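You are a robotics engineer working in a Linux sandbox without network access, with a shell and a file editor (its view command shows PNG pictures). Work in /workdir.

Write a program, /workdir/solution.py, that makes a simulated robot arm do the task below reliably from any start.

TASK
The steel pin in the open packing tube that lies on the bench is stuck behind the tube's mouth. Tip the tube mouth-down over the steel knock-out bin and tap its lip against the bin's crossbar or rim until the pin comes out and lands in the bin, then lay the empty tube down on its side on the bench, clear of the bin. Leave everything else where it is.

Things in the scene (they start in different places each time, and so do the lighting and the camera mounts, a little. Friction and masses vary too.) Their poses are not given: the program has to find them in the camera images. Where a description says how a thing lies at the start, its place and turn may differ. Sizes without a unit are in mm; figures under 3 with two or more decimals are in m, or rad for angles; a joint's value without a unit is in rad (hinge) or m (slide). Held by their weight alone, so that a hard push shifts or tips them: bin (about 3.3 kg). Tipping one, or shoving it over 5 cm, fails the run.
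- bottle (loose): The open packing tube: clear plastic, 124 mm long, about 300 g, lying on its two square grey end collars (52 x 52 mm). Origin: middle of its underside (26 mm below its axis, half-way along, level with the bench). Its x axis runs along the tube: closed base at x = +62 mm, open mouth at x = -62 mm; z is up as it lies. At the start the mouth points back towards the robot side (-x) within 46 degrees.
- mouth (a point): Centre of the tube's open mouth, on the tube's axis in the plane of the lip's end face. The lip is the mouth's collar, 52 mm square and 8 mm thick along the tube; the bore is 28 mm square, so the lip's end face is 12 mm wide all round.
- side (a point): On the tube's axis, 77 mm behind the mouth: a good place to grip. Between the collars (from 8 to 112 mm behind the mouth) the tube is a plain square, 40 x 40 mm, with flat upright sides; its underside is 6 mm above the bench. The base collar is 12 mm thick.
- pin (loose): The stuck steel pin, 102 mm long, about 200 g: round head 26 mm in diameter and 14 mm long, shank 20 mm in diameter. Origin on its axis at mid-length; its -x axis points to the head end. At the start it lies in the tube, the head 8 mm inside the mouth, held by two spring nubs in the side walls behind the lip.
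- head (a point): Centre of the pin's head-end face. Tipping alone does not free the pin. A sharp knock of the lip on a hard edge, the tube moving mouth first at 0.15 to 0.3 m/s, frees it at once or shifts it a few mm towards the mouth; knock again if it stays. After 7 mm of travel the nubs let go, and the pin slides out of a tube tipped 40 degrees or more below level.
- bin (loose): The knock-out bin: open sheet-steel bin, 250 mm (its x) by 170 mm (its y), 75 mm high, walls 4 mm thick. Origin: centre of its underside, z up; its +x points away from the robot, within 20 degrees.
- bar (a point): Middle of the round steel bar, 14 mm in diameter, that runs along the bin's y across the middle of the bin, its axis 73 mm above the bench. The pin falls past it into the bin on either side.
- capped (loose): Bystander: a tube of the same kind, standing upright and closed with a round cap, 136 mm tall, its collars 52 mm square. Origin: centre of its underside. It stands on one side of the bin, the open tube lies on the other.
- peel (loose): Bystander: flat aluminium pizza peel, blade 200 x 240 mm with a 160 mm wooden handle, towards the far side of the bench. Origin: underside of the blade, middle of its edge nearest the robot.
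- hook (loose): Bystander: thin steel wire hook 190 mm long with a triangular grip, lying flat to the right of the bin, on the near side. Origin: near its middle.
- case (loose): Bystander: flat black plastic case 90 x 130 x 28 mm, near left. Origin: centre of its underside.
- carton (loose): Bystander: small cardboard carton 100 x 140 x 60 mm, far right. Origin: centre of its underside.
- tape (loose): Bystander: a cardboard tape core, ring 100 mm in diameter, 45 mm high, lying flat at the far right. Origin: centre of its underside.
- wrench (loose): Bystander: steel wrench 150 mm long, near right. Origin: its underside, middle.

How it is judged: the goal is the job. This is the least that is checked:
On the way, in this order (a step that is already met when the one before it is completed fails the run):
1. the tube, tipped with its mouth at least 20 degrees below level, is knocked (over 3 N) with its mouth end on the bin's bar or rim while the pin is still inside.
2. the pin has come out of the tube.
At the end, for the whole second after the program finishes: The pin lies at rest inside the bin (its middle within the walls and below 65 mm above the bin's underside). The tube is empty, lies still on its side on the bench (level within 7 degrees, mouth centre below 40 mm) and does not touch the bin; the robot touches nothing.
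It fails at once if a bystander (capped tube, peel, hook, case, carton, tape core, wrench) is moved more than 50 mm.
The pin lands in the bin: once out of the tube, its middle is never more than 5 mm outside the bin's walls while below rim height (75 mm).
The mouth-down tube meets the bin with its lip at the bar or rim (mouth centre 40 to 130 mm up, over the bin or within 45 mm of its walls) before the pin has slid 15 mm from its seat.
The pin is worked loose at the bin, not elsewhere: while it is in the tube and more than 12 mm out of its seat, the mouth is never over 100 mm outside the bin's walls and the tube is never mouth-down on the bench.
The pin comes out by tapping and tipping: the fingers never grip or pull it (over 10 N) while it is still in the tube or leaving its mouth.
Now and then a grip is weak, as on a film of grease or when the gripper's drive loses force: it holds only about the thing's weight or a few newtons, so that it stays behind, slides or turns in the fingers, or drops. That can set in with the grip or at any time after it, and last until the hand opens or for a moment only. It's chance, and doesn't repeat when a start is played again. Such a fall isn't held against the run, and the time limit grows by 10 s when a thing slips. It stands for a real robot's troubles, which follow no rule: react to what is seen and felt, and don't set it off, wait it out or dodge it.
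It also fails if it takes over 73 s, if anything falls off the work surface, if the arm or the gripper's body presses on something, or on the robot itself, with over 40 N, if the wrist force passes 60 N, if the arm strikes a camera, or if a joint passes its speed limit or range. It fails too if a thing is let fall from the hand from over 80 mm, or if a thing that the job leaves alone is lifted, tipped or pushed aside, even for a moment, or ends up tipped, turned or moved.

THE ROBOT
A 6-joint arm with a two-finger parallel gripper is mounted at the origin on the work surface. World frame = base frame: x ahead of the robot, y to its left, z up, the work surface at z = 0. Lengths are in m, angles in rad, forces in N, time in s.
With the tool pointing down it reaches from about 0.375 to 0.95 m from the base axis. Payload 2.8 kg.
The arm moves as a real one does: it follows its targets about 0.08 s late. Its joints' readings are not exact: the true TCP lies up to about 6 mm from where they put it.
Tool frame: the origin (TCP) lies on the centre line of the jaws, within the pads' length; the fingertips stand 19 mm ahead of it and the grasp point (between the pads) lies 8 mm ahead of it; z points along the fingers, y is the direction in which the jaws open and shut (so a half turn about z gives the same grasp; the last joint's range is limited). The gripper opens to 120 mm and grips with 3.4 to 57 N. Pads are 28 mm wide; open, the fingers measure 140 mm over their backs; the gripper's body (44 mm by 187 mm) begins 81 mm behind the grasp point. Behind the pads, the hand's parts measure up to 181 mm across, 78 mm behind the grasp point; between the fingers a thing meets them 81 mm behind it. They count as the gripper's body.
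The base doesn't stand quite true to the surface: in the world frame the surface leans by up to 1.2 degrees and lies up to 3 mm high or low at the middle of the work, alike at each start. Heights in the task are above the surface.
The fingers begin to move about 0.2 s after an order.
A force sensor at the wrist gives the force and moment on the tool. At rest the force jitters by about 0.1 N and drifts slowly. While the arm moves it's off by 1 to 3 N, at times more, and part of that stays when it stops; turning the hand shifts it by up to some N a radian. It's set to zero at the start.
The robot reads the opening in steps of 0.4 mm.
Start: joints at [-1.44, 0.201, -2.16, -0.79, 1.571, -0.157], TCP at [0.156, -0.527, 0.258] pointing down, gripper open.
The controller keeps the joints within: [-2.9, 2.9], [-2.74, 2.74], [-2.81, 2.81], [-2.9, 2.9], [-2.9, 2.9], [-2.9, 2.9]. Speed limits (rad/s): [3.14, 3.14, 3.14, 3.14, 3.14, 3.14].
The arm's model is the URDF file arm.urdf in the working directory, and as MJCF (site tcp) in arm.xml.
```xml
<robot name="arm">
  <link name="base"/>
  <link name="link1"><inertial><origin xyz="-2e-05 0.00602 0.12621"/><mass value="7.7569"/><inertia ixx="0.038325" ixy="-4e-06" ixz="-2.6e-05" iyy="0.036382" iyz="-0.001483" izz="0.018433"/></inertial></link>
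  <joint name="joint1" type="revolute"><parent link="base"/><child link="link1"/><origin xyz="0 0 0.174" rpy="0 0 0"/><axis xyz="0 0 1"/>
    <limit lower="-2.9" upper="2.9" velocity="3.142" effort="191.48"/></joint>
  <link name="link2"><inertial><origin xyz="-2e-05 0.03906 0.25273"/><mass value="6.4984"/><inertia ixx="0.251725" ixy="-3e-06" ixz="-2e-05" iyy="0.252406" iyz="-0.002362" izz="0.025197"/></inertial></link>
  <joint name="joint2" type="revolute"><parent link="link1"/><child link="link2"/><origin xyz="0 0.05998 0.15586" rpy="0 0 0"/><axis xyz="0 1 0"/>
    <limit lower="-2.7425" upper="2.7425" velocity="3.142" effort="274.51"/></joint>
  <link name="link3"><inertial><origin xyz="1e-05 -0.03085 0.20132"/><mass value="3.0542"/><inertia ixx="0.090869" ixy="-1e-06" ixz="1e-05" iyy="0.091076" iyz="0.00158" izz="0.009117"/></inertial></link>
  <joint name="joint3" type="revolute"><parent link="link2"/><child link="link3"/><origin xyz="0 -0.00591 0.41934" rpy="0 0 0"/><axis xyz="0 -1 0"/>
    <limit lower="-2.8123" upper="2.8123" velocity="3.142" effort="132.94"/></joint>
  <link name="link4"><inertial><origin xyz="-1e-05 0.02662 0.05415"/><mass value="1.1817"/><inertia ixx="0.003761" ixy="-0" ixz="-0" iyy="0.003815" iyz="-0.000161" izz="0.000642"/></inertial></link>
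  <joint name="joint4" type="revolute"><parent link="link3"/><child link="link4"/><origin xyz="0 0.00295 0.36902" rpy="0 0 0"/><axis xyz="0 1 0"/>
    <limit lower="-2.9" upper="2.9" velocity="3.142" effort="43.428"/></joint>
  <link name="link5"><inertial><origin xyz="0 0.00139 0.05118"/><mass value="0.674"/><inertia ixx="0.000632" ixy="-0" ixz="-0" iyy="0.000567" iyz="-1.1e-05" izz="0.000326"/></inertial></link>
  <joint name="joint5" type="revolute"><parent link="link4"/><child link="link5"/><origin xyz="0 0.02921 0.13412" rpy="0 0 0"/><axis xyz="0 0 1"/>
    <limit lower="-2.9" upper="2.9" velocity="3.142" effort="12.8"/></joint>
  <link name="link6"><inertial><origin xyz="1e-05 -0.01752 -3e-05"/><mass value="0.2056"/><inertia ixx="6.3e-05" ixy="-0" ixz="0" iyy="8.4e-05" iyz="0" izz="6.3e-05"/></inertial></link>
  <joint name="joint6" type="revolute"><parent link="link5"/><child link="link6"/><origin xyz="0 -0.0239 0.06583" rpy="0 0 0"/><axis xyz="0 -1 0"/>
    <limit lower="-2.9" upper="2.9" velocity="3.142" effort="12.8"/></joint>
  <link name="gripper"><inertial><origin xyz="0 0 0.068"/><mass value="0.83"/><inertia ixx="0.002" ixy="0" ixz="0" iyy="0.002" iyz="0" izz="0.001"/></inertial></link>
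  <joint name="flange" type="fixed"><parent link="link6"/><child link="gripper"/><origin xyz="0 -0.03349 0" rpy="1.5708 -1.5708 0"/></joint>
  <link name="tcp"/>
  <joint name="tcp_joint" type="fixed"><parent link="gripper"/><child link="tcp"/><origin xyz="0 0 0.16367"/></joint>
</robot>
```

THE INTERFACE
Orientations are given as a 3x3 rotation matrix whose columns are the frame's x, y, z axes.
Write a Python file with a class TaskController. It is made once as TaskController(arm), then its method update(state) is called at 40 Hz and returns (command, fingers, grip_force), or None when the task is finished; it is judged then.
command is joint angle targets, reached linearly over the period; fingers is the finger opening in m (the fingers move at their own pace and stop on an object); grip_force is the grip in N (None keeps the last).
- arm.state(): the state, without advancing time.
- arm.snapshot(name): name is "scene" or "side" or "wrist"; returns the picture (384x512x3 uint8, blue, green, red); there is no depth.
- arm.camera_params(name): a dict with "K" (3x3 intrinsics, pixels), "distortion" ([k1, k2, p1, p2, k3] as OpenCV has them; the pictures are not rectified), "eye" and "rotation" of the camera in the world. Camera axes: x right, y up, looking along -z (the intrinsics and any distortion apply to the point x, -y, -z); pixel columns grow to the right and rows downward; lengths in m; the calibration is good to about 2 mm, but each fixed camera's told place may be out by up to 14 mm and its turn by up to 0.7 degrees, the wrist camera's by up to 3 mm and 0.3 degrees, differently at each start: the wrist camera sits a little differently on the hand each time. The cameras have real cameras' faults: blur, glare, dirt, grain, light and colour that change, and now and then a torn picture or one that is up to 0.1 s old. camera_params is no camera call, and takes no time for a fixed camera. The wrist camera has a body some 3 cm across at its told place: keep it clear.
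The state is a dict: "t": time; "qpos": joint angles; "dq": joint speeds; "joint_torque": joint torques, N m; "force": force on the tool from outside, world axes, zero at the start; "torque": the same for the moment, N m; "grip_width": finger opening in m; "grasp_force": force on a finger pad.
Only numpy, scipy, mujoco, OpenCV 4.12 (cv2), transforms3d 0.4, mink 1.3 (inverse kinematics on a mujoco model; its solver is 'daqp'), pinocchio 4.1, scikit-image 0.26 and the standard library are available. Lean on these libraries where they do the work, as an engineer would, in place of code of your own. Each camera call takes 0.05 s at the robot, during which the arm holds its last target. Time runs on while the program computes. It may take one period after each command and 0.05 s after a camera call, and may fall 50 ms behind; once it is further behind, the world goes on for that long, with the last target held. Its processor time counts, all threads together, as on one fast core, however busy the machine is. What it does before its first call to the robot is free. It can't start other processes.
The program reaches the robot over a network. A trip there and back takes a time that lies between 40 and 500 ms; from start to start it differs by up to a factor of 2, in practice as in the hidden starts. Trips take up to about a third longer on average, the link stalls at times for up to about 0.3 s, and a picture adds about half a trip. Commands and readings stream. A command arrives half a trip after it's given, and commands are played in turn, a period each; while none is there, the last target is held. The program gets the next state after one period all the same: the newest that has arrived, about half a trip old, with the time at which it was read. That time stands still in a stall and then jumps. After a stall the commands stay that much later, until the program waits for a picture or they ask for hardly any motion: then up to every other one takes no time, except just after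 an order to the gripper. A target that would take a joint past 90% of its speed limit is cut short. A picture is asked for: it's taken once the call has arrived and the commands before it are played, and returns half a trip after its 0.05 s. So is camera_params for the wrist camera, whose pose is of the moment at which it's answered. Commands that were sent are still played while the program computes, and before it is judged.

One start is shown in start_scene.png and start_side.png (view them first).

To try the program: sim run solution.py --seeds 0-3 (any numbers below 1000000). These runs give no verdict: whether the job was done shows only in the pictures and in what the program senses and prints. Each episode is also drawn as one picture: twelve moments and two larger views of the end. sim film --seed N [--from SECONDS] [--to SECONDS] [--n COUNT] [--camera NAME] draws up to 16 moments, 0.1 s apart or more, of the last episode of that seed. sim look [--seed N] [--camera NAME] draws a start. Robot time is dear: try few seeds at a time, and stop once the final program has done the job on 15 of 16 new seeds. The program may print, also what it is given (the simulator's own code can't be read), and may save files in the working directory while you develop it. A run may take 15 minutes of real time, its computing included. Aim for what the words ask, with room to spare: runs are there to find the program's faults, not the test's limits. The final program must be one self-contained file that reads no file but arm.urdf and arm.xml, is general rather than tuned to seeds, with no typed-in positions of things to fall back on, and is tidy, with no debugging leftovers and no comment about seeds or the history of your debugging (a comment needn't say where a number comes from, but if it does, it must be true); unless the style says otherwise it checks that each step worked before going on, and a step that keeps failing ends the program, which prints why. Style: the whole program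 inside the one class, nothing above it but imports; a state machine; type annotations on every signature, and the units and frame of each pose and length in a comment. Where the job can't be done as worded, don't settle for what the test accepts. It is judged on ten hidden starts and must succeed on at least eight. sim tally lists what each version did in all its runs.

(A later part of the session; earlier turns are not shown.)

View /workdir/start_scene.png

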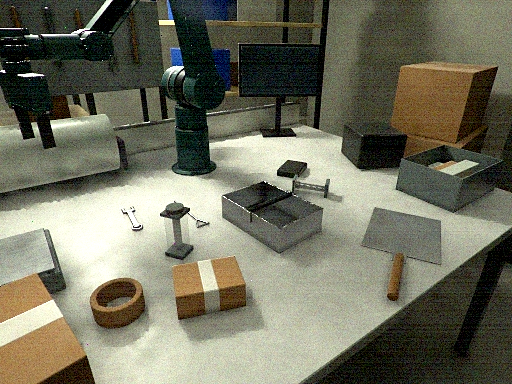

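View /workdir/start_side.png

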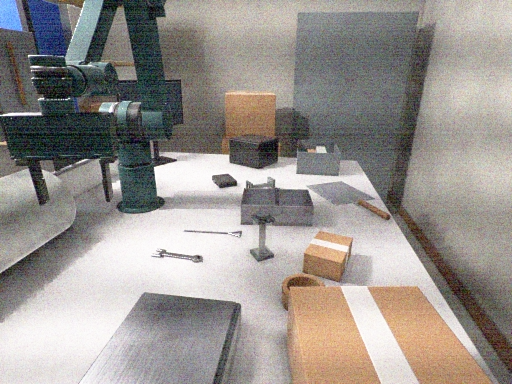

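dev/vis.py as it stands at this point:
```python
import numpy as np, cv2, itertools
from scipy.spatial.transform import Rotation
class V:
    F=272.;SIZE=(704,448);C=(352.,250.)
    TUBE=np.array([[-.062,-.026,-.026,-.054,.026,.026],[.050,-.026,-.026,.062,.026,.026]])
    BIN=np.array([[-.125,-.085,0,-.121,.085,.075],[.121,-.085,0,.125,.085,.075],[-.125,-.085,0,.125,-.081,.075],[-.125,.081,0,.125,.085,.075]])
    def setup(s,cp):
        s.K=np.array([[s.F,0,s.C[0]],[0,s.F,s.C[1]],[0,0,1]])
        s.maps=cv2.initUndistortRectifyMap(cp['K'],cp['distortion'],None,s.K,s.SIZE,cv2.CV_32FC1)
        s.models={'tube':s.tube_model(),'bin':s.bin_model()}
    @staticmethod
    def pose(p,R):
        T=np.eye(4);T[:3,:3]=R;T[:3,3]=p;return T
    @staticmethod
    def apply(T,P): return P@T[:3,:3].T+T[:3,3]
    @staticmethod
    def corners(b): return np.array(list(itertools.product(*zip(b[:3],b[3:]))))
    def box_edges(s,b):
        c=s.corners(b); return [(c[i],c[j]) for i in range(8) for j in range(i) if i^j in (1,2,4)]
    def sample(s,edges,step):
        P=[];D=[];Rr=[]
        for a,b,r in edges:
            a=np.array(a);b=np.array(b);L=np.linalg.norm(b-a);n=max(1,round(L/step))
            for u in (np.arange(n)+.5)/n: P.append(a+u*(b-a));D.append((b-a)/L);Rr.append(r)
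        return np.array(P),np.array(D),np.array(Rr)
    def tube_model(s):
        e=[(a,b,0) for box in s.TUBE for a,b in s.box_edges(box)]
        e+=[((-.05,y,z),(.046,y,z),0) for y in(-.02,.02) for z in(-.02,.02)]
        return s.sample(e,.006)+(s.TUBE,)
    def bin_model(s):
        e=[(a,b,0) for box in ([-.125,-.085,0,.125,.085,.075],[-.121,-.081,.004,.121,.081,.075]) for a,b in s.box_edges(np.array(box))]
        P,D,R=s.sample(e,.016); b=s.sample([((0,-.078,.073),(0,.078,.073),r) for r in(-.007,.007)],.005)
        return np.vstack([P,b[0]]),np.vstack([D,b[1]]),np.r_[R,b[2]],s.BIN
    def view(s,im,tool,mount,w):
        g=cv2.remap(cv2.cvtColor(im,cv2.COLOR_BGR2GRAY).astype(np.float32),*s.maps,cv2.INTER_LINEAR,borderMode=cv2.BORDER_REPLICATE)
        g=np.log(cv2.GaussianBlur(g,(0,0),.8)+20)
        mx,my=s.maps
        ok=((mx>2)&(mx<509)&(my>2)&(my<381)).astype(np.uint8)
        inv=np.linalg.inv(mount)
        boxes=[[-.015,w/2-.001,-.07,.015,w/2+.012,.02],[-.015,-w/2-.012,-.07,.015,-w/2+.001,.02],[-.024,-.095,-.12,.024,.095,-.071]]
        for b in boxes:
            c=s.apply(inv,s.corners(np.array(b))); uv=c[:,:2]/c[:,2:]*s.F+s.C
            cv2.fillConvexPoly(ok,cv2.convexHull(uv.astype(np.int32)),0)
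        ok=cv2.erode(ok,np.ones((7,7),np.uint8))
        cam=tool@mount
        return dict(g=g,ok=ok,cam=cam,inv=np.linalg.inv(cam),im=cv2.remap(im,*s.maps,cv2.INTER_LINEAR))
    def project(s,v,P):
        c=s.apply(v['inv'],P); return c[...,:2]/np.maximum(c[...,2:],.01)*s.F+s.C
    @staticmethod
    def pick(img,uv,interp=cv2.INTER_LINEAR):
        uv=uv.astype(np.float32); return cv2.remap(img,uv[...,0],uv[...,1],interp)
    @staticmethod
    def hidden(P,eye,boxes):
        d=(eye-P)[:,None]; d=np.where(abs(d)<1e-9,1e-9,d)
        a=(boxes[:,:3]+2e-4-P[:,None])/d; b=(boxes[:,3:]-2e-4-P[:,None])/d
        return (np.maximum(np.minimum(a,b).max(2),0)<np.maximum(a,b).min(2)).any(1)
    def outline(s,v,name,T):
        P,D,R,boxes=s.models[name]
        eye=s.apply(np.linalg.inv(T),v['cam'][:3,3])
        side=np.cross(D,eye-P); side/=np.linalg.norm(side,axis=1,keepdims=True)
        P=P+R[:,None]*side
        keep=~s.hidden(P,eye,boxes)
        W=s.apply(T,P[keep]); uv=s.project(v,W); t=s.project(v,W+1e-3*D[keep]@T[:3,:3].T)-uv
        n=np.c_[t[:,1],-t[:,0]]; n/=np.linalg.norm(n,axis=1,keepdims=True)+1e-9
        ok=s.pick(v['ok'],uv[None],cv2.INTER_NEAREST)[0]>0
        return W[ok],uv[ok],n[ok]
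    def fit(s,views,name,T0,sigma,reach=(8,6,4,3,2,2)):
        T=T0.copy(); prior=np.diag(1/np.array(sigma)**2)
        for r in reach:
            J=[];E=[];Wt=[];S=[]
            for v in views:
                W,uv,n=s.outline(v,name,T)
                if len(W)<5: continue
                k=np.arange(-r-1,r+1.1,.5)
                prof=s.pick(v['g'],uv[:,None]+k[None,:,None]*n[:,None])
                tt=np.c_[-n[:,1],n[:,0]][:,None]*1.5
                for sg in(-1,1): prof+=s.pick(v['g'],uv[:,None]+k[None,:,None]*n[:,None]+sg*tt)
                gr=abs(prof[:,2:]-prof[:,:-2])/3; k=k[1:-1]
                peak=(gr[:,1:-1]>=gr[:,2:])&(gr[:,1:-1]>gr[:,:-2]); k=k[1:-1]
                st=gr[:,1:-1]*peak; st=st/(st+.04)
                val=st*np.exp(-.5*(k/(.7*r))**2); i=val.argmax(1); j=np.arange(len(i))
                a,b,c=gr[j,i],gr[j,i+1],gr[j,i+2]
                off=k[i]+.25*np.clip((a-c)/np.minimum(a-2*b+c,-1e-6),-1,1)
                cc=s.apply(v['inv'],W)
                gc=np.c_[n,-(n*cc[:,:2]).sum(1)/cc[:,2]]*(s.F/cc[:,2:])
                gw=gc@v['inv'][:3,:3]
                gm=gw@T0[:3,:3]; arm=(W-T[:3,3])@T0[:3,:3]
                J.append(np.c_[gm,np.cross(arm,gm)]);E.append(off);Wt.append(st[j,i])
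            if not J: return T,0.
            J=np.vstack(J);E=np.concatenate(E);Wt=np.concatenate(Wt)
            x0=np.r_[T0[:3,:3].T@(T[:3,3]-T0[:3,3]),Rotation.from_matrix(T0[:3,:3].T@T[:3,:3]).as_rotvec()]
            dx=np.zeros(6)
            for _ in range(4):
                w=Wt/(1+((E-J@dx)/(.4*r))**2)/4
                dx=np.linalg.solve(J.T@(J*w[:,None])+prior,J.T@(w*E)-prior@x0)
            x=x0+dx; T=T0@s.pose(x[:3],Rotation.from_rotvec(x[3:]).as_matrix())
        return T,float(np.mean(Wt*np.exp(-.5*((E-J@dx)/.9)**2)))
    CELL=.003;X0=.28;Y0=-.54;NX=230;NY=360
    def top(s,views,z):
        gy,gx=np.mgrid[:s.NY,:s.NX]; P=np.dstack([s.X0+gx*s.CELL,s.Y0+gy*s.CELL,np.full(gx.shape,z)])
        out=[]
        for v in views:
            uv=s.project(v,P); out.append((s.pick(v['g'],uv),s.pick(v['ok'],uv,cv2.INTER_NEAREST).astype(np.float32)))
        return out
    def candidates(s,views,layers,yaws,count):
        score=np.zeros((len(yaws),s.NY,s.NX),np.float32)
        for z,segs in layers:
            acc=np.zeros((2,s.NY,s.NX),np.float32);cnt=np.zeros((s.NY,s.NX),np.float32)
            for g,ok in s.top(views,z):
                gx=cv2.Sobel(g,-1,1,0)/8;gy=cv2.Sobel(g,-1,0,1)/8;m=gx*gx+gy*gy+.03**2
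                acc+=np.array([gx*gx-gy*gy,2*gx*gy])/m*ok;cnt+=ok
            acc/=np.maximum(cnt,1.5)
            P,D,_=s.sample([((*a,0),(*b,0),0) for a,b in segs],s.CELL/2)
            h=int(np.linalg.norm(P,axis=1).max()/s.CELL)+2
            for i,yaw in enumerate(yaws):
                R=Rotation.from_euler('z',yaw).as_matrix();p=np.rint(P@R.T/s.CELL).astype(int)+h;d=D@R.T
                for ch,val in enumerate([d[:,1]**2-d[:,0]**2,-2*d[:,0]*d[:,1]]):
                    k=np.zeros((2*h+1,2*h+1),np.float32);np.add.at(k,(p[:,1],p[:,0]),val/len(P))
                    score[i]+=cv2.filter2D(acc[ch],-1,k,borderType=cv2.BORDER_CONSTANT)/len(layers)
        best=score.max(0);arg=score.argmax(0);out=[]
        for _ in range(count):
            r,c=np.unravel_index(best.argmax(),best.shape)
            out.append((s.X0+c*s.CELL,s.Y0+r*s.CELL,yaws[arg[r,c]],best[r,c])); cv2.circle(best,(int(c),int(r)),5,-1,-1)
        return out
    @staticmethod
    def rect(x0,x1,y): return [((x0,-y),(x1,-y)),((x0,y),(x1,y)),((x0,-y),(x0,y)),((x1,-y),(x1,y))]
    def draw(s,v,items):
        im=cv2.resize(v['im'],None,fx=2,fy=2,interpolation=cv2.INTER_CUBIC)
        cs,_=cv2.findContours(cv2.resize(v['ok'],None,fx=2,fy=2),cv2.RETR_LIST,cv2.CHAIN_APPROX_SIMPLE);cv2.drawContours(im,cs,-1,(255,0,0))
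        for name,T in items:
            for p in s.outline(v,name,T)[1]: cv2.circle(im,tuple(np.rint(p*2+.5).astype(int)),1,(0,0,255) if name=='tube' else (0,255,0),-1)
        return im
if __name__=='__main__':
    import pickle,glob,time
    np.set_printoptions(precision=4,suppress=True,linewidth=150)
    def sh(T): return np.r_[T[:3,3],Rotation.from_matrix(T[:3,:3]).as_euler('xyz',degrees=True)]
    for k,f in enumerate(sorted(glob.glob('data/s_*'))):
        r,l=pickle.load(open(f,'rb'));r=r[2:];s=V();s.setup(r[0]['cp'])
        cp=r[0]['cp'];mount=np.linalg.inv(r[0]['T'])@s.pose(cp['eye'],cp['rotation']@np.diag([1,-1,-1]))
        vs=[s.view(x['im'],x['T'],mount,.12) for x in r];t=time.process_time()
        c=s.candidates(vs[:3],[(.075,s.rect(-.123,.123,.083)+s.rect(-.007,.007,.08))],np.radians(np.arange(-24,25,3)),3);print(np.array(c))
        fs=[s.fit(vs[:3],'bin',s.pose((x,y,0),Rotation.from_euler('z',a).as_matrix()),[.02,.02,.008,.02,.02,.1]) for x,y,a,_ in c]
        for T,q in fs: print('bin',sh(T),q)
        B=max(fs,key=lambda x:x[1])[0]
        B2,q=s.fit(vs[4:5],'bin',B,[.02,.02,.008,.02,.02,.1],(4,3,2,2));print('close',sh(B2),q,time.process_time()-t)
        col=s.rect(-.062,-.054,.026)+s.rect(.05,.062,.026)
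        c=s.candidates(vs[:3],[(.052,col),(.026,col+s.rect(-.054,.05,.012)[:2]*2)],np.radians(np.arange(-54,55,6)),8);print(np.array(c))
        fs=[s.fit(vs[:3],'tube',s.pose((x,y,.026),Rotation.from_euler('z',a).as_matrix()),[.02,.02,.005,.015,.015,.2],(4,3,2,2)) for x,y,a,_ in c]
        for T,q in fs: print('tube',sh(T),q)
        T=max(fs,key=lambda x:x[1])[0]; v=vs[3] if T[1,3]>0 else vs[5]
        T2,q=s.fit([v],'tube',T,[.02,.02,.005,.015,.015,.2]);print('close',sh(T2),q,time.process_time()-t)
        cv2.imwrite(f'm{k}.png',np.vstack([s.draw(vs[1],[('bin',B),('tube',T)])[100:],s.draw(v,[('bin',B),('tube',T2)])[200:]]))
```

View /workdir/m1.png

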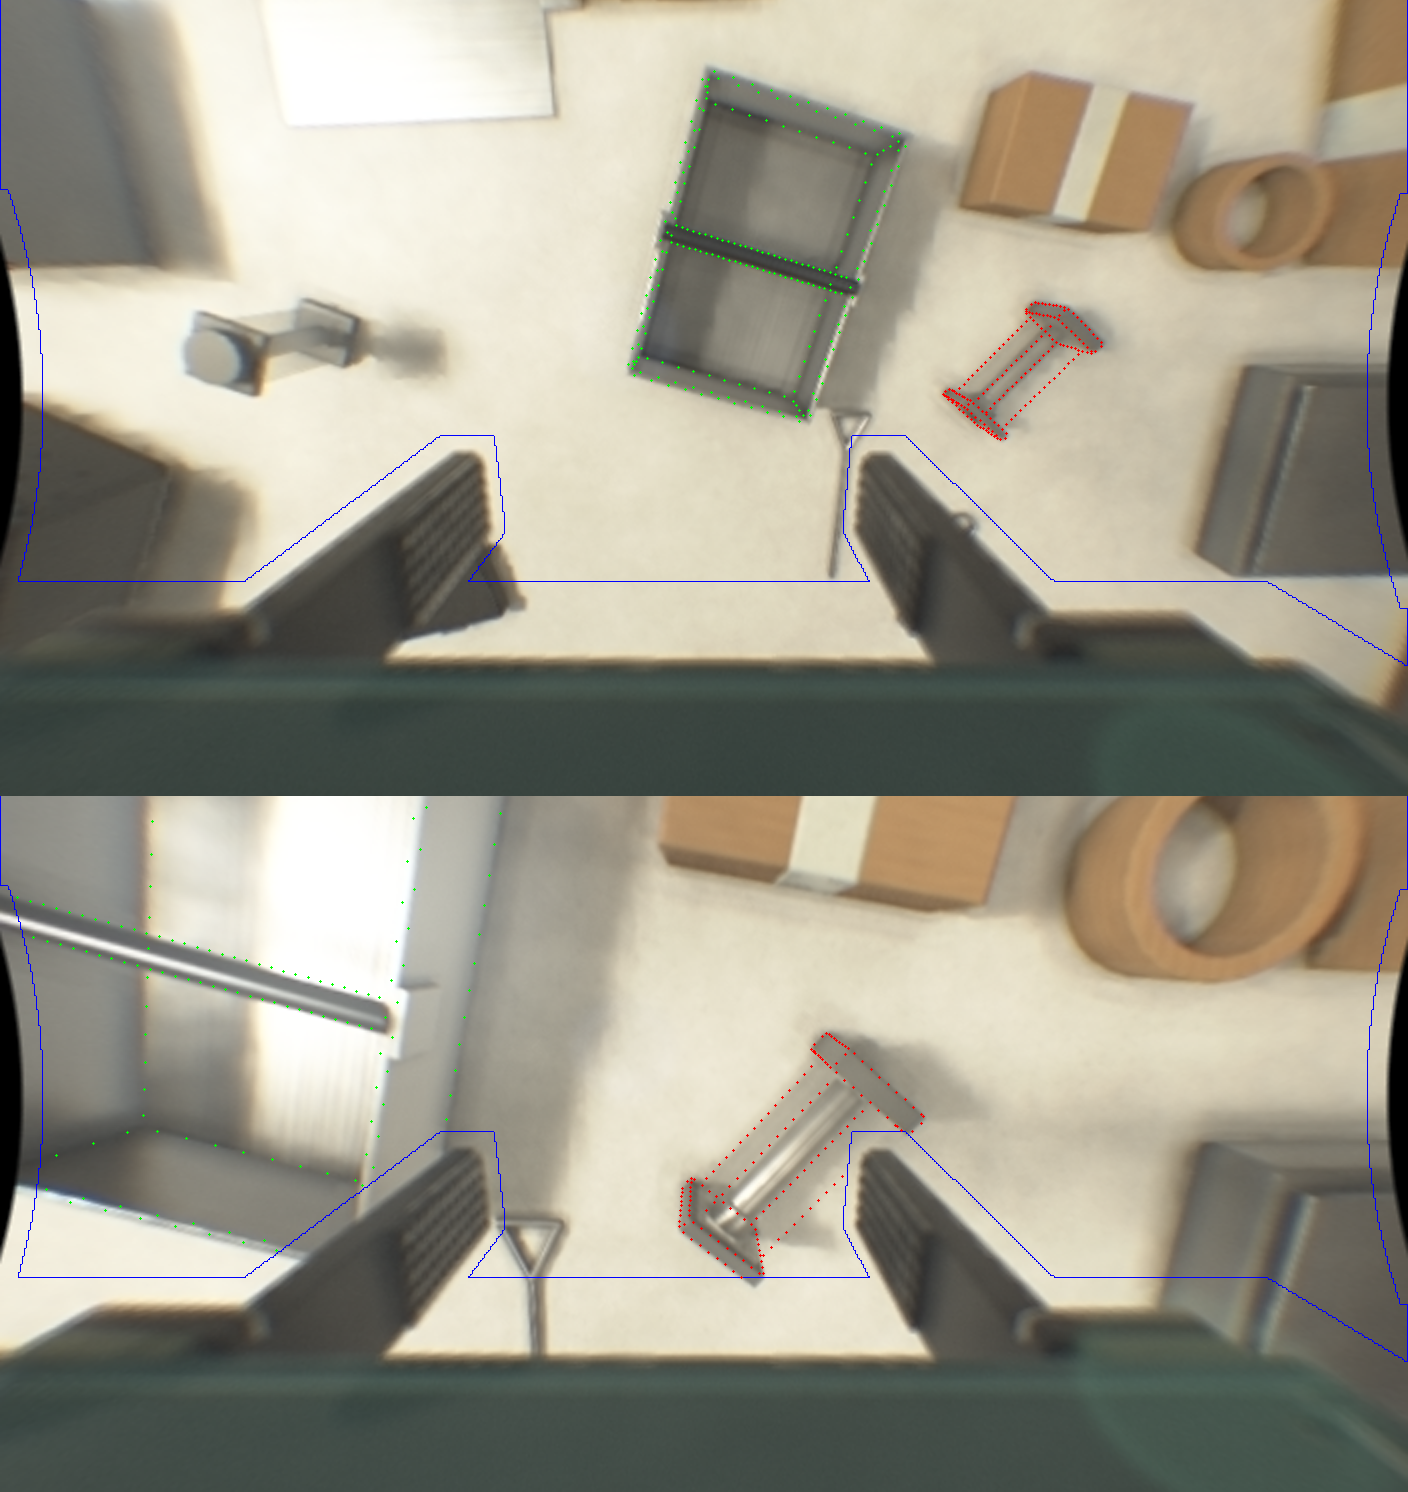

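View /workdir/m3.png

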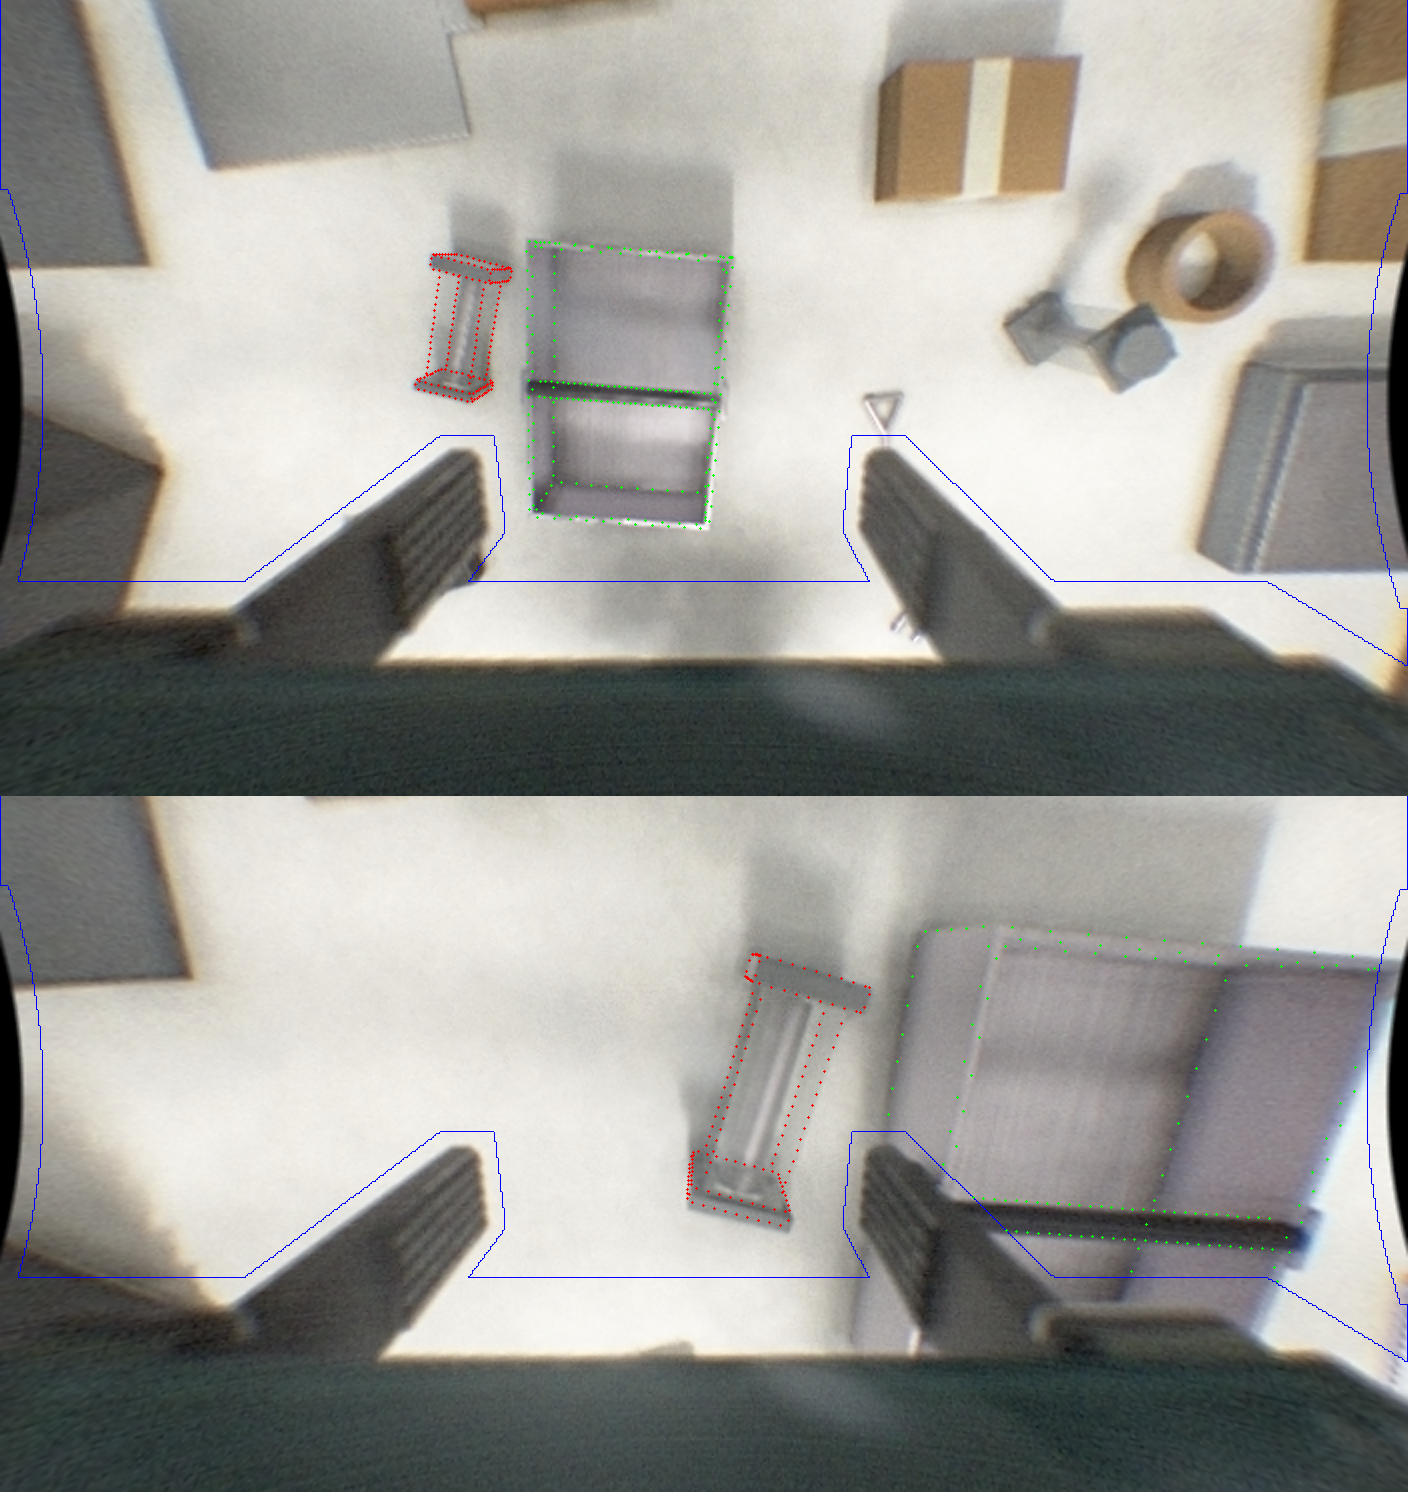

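```bash
cd /workdir; cat > solution.py <<'E'
import itertools
from typing import Any, Generator, Optional, Sequence

import cv2
import mink
import mujoco
import numpy as np
from scipy.spatial.transform import Rotation


class TaskController:
    PERIOD = 0.025
    TUBE_COLLARS = np.array([[-.062, -.026, -.026, -.054, .026, .026], [.050, -.026, -.026, .062, .026, .026]])
    BIN_WALLS = np.array([[-.125, -.085, 0, -.121, .085, .075], [.121, -.085, 0, .125, .085, .075],
                          [-.125, -.085, 0, .125, -.081, .075], [-.125, .081, 0, .125, .085, .075]])
    FOCAL, SIZE, CENTRE = 272.0, (704, 448), (352.0, 250.0)
    CELL, MAP_ORIGIN, MAP_SHAPE = 0.003, (0.26, -0.54), (360, 220)
    LEAN = np.radians(20)
    TIP = np.radians(55)
    GRIP = 25.0
    OPEN = 0.068

    def __init__(self, arm: Any) -> None:
        cv2.setNumThreads(1)
        self.robot = mink.Configuration(mujoco.MjModel.from_xml_path("arm.xml"))
        self.task = mink.FrameTask("tcp", "site", 1.0, 0.3)
        self.models = {"tube": self.tube_model(), "bin": self.bin_model()}
        self.arm = arm
        camera = arm.camera_params("wrist")
        self.state = arm.state()
        self.q = np.array(self.state["qpos"])
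        self.mount = np.linalg.inv(self.fk(self.q)) @ self.pose(camera["eye"], camera["rotation"] @ np.diag([1, -1, -1]))
        pinhole = np.array([[self.FOCAL, 0, self.CENTRE[0]], [0, self.FOCAL, self.CENTRE[1]], [0, 0, 1]])
        self.maps = cv2.initUndistortRectifyMap(camera["K"], camera["distortion"], None, pinhole, self.SIZE, cv2.CV_32FC1)
        self.fingers, self.grip = 0.12, self.GRIP
        self.steps = self.run()

    def update(self, state):
        self.state = state
        try:
            next(self.steps)
        except StopIteration:
            return None
        return self.q, self.fingers, self.grip

    def sh(self, T): return np.round(np.r_[T[:3,3]*1000,Rotation.from_matrix(T[:3,:3]).as_euler('xyz',degrees=True)],1)

    def run(self):
        views = []
        for y in (-.25, 0, .25):
            yield from self.swing(self.pose((.48, y, .34), self.down(0, np.radians(6))))
            views.append((yield from self.look()))
        x, y, yaw = self.candidates(views, [(.075, self.rect(-.123, .123, .083) + self.rect(-.007, .007, .08))], np.radians(np.arange(-24, 25, 3)), 1)[0]
        self.bin, s = self.fit(views, "bin", self.pose((x, y, 0), self.turn("z", yaw)), [.02, .02, .008, .02, .02, .1])
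        print('bin', self.sh(self.bin), s)
        col = self.rect(-.062, -.054, .026) + self.rect(.05, .062, .026)
        c = self.candidates(views, [(.052, col), (.026, col + self.rect(-.054, .05, .012)[:2] * 2)], np.radians(np.arange(-54, 55, 6)), 8, self.bin)
        fs = [self.fit(views, "tube", self.pose((x, y, .026), self.turn("z", a)), [.02, .02, .005, .015, .015, .2], (4, 3, 2, 2)) for x, y, a in c]
        tube, s = max(fs, key=lambda f: f[1]); print('tube', self.sh(tube), np.round([f[1] for f in fs], 2))
        hold = self.pose((.016, 0, .002), self.down(0, -self.LEAN)) @ self.pose((0, 0, -.008))
        yield from self.swing(tube @ self.pose((-.02, 0, .13), self.down(0, np.radians(15))))
        views = [(yield from self.look())]
        tube, s = self.best(views, 'tube', [tube @ self.pose((a, b, 0)) for a in (-.006, 0, .006) for b in (-.005, .005)], [.02, .02, .005, .015, .015, .2]); print('tube', self.sh(tube), s)
        yield from self.move(self.pose((0,0,.08)) @ tube @ hold)
        views.append((yield from self.look()))
        tube, s = self.best(views, 'tube', [tube @ self.pose((a, 0, b)) for a in (-.004, 0, .004) for b in (-.003, .003)], [.02, .02, .005, .015, .015, .2]); print('tube', self.sh(tube), s)
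        self.fingers = self.OPEN
        yield from self.move(self.pose((0,0,.07)) @ tube @ hold)
        yield from self.wait(.5)
        yield from self.move(tube @ hold, .15)
        yield from self.settle()
        self.fingers = 0
        yield from self.wait(1.)
        print('width', self.state['grip_width'], self.state['grasp_force'])
        held = np.linalg.inv(hold)
        v = yield from self.look()
        yield from self.move(self.pose((0,0,.05)) @ tube @ hold, .15)
        v = yield from self.look()
        T, s = self.fit([v], 'tube', v['tool'] @ held, [.01, .003, .01, .02, .1, .02]); held = np.linalg.inv(v['tool']) @ T
        print('held', self.sh(hold @ held), s)
        yield from self.move(self.pose((0,0,.12)) @ tube @ hold)
        def at(gap, off=.019): return self.bin @ self.pose((0, 0, .073), self.turn('y', -self.TIP)) @ self.pose((.069 + gap, 0, off)) @ np.linalg.inv(held)
        yield from self.move(at(.04))
        for i in range(5):
            yield from self.move(at(.04))
            v = yield from self.look()
            T, s = self.fit([v], 'tube', v['tool'] @ held, [.01, .003, .01, .02, .1, .02]); held = np.linalg.inv(v['tool']) @ T
            print('held', self.sh(hold @ held), s)
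            B, s = self.fit([v], 'bin', self.bin, [.004, .004, .004, .01, .01, .02], (5, 4, 3, 2)); print('bin', self.sh(B), s)
            yield from self.wait(.3)
            print(self.state['t'], self.state['force'], self.state['torque'])
            if i == 0: f0 = self.state['force'][2]
            elif self.state['force'][2] > f0 + 1.2: break
            gap = .04; speed = 0
            while gap > -.004:
                speed = min(.24, speed + 2 * self.PERIOD); gap = max(-.004, gap - speed * self.PERIOD)
                self.q = self.ik(at(gap)); yield
            yield from self.wait(.05)
        yield from self.move(self.pose((0,0,.05)) @ at(.04))
        v = yield from self.look()
        yield from self.move(self.pose((0,0,.12)) @ tube @ np.linalg.inv(held))
        v = yield from self.look()
        yield from self.move(self.pose((0,0,.006)) @ tube @ np.linalg.inv(held))
        yield from self.move(self.pose((0,0,-.002)) @ tube @ np.linalg.inv(held), .01)
        self.fingers = self.OPEN
        yield from self.wait(.8)
        yield from self.move(self.pose((0,0,.12)) @ self.fk(self.q))
        v = yield from self.look()
        yield from self.swing(self.bin @ self.pose((-.06, 0, .2), self.down(0, np.radians(10))))
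        v = yield from self.look()

    def best(self, views, name, starts, sigma):
        return max((self.fit(views, name, T, sigma) for T in starts), key=lambda f: f[1])

    def fk(self, q):
        self.robot.update(q)
        return self.robot.get_transform_frame_to_world("tcp", "site").as_matrix()

    def ik(self, tool):
        self.robot.update(self.q)
        self.task.set_target(mink.SE3.from_matrix(tool))
        for _ in range(60):
            step = mink.solve_ik(self.robot, [self.task], 1.0, "daqp", damping=1e-5)
            size = np.abs(step).max()
            self.robot.integrate_inplace(step * 0.3 / max(size, 0.3), 1.0)
            if size < 1e-3:
                break
        return self.robot.q.copy()

    def ease(self, seconds):
        n = int(np.ceil(seconds / self.PERIOD))
        u = np.arange(1, n + 1) / n
        return u ** 3 * (10 - 15 * u + 6 * u ** 2)

    def swing(self, tool):
        start, end = self.q, self.ik(tool)
        for u in self.ease(max(.8, 1.875 * np.abs(end - start).max() / 1.7)):
            self.q = start + u * (end - start)
            yield

    def move(self, tool, speed=.45):
        start = self.fk(self.q)
        shift = tool[:3, 3] - start[:3, 3]
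        turn = Rotation.from_matrix(tool[:3, :3] @ start[:3, :3].T).as_rotvec()
        length = np.linalg.norm(shift)
        for u in self.ease(max(.2, 1.875 * length / speed, 1.875 * np.linalg.norm(turn) / 1.4, np.sqrt(5.8 * length / 1.5))):
            self.q = self.ik(self.pose(start[:3, 3] + u * shift, Rotation.from_rotvec(u * turn).as_matrix() @ start[:3, :3]))
            yield

    def wait(self, seconds):
        for _ in range(round(seconds / self.PERIOD)):
            yield

    def settle(self):
        for _ in range(60):
            if np.abs(self.state["qpos"] - self.q).max() < .005 and np.abs(self.state["dq"]).max() < .015:
                return
            yield

    def look(self):
        yield from self.settle()
        picture = self.arm.snapshot("wrist")
        self.state = self.arm.state()
        return self.view(picture, self.fk(self.state["qpos"]), self.state["grip_width"])

    @staticmethod
    def pose(p, R=np.eye(3)):
        T = np.eye(4); T[:3, :3] = R; T[:3, 3] = p; return T
    @staticmethod
    def turn(axis, a): return Rotation.from_euler(axis, a).as_matrix()
    def down(self, yaw, tilt): return self.turn('z', yaw) @ self.turn('y', -tilt) @ np.diag([1., -1, -1])
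E
python - <<'E'
s=open('dev/vis.py').read()
a=s.index("    @staticmethod\n    def apply"); b=s.index("    def draw")
t=s[a:b]
t=t.replace("s.TUBE","s.TUBE_COLLARS").replace("s.BIN","s.BIN_WALLS").replace("s.F+s.C","s.FOCAL+s.CENTRE").replace("s.F/","s.FOCAL/")
t=t.replace("def view(s,im,tool,mount,w):","def view(s,im,tool,w):\n        mount=s.mount").replace("dict(g=g,","dict(tool=tool,g=g,")
t=t.replace("g=np.log(cv2.GaussianBlur(g,(0,0),.8)+20)","g=cv2.GaussianBlur(g,(0,0),.8)+20")
t=t.replace("[-.024,-.095,-.12,.024,.095,-.071]","[-.022,-.095,-.12,.019,.095,-.073]")
t=t.replace("gr=abs(prof[:,2:]-prof[:,:-2])/3;","gr=abs(prof[:,2:]-prof[:,:-2])/prof.mean(1,keepdims=True);")
t=t.replace("out.append((s.pick(v['g'],uv),","out.append((np.log(s.pick(v['g'],uv)+1),")
t=t.replace("CELL=.003;X0=.28;Y0=-.54;NX=230;NY=360","X0=.26;Y0=-.54;NX=220;NY=360")
t=t.replace("yaws,count):","yaws,count,avoid=None):").replace(",best[r,c]));","));")
t=t.replace("out=[]\n        for _ in range(count)","""out=[]
        if avoid is not None:
            c=s.apply(avoid,s.corners(np.array([-.145,-.105,0,.145,.105,0])))[:,:2]
            cv2.fillConvexPoly(best,cv2.convexHull(((c-(s.X0,s.Y0))/s.CELL).astype(np.int32)),-1)
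        for _ in range(count)""")
open('solution.py','a').write(t)
E
cat > dev/harness.py <<'E'

import pickle as _pk, time as _tm
_Base = TaskController
class TaskController(_Base):
    def __init__(s, arm):
        np.set_printoptions(precision=3, suppress=True, linewidth=170)
        s._log=[]; s._pics=[]; s._fits=[]
        super().__init__(arm)
        s._cp=arm.camera_params('scene'); s._id=f"{_tm.time():.1f}_{s._cp['eye'][0]:.4f}"; print('id',s._id); s._n=0
    def view(s,im,tool,w):
        v=super().view(im,tool,w); v['n']=len(s._pics); s._pics.append(dict(im=im,tool=tool,w=w,t=s.state['t'])); return v
    def fit(s,views,name,*a,**k):
        r=super().fit(views,name,*a,**k); s._fits.append(([v['n'] for v in views],name,r[0],r[1],len(s._pics))); return r
    def _save(s):
        _pk.dump(dict(log=s._log,pics=s._pics,fits=s._fits,mount=s.mount),open(f'data/r_{s._id}.pkl','wb'))
    def update(s,st):
        r=super().update(st); s._log.append((st,s.q.copy(),s.fingers,getattr(s,'phase','')))
        s._n+=1
        if r is None or s._n%80==0: s._save()
        return r
E
cat > dev/go.sh <<'E'
#!/bin/bash
cd /workdir; cat solution.py dev/harness.py $2 > dev/cur.py; sim run dev/cur.py --seeds $1
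E
chmod +x dev/go.sh; dev/go.sh 1,6
```

```text
seed 1: ran (27.82 s, 0.53 s of it while the program computed)
  peaks (forces smoothed over 0.04 s; joint_speed as a share of its limit): {'wrist_N': 27.16, 'joint_speed': 0.7}
  printed:
    id 1799214025.1_1.2189
    bin [491.3  -0.4  -1.1   1.4   0.3  18.4] 0.47564061595070795
    tube [ 395.1 -289.    25.9    0.     0.5   -7.8] [0.39 0.28 0.13 0.22 0.25 0.16 0.12 0.16]
    tube [ 393.8 -289.    26.7   -0.     0.5   -7.8] 0.4500506031561055
    tube [ 394.2 -288.9   25.3    0.3    0.4   -8. ] 0.47655264630026906
    width 0.039760000000000004 24.943867698311806
    held [ 1.2  2.8  1.7  0.  -0.6  0.4] 0.5117778260418625
    held [1.7 2.4 1.4 0.1 0.1 0.8] 0.4077471436418164
    bin [491.7   0.9  -3.3   1.3   0.4  18.5] 0.2686460899823454
    15.7583 [-1.305  4.145 -4.483] [-0.373  0.979  0.078]
    held [ 2.2  2.   1.9 -0.  -0.   1.2] 0.4186841816444901
    bin [492.2   0.6  -2.7   1.3   0.4  18.3] 0.28094431779820356
    17.4 [-0.628  4.392 -2.806] [-0.261  0.673  0.083]
seed 6: ran (31.15 s, 0.52 s of it while the program computed)
  peaks (forces smoothed over 0.04 s; joint_speed as a share of its limit): {'wrist_N': 30.75, 'joint_speed': 0.85}
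  printed:
    id 1799214025.2_1.2166
    bin [501.2  61.1   4.3   0.7   0.3  -4.6] 0.42948499330509443
    tube [555.  218.3  27.7   0.1   0.4 -14.7] [0.34 0.23 0.12 0.17 0.14 0.21 0.15 0.17]
    tube [553.  216.6  32.5   0.4   0.5 -15.3] 0.3643582064888985
    tube [553.9 216.8  30.1   0.8   0.6 -15.3] 0.3858913887890288
    width 0.039760000000000004 24.984967964119278
    held [ 2.2  0.2  2.9  0.1 -0.3  0. ] 0.5309333112228903
    held [ 3.2  0.1  3.7  0.4 -0.9  0. ] 0.4574679879022057
    bin [503.4  60.3   5.5   0.8   0.2  -4.4] 0.3154519295532998
    17.6 [-2.359 -0.68  -5.949] [ 0.097  1.077 -0.049]
    held [ 3.6  0.1  3.3  0.4 -1.  -0.1] 0.4991709446005886
    bin [501.3  61.6   5.8   0.7   0.2  -4.7] 0.31224096309055016
    19.6167 [-2.202 -0.74  -3.603] [ 0.069  0.826 -0.047]
seed 1 drawn, picture: /workdir/pics/film_7_1.png
seed 6 drawn, picture: /workdir/pics/film_7_6.png
2 run
```

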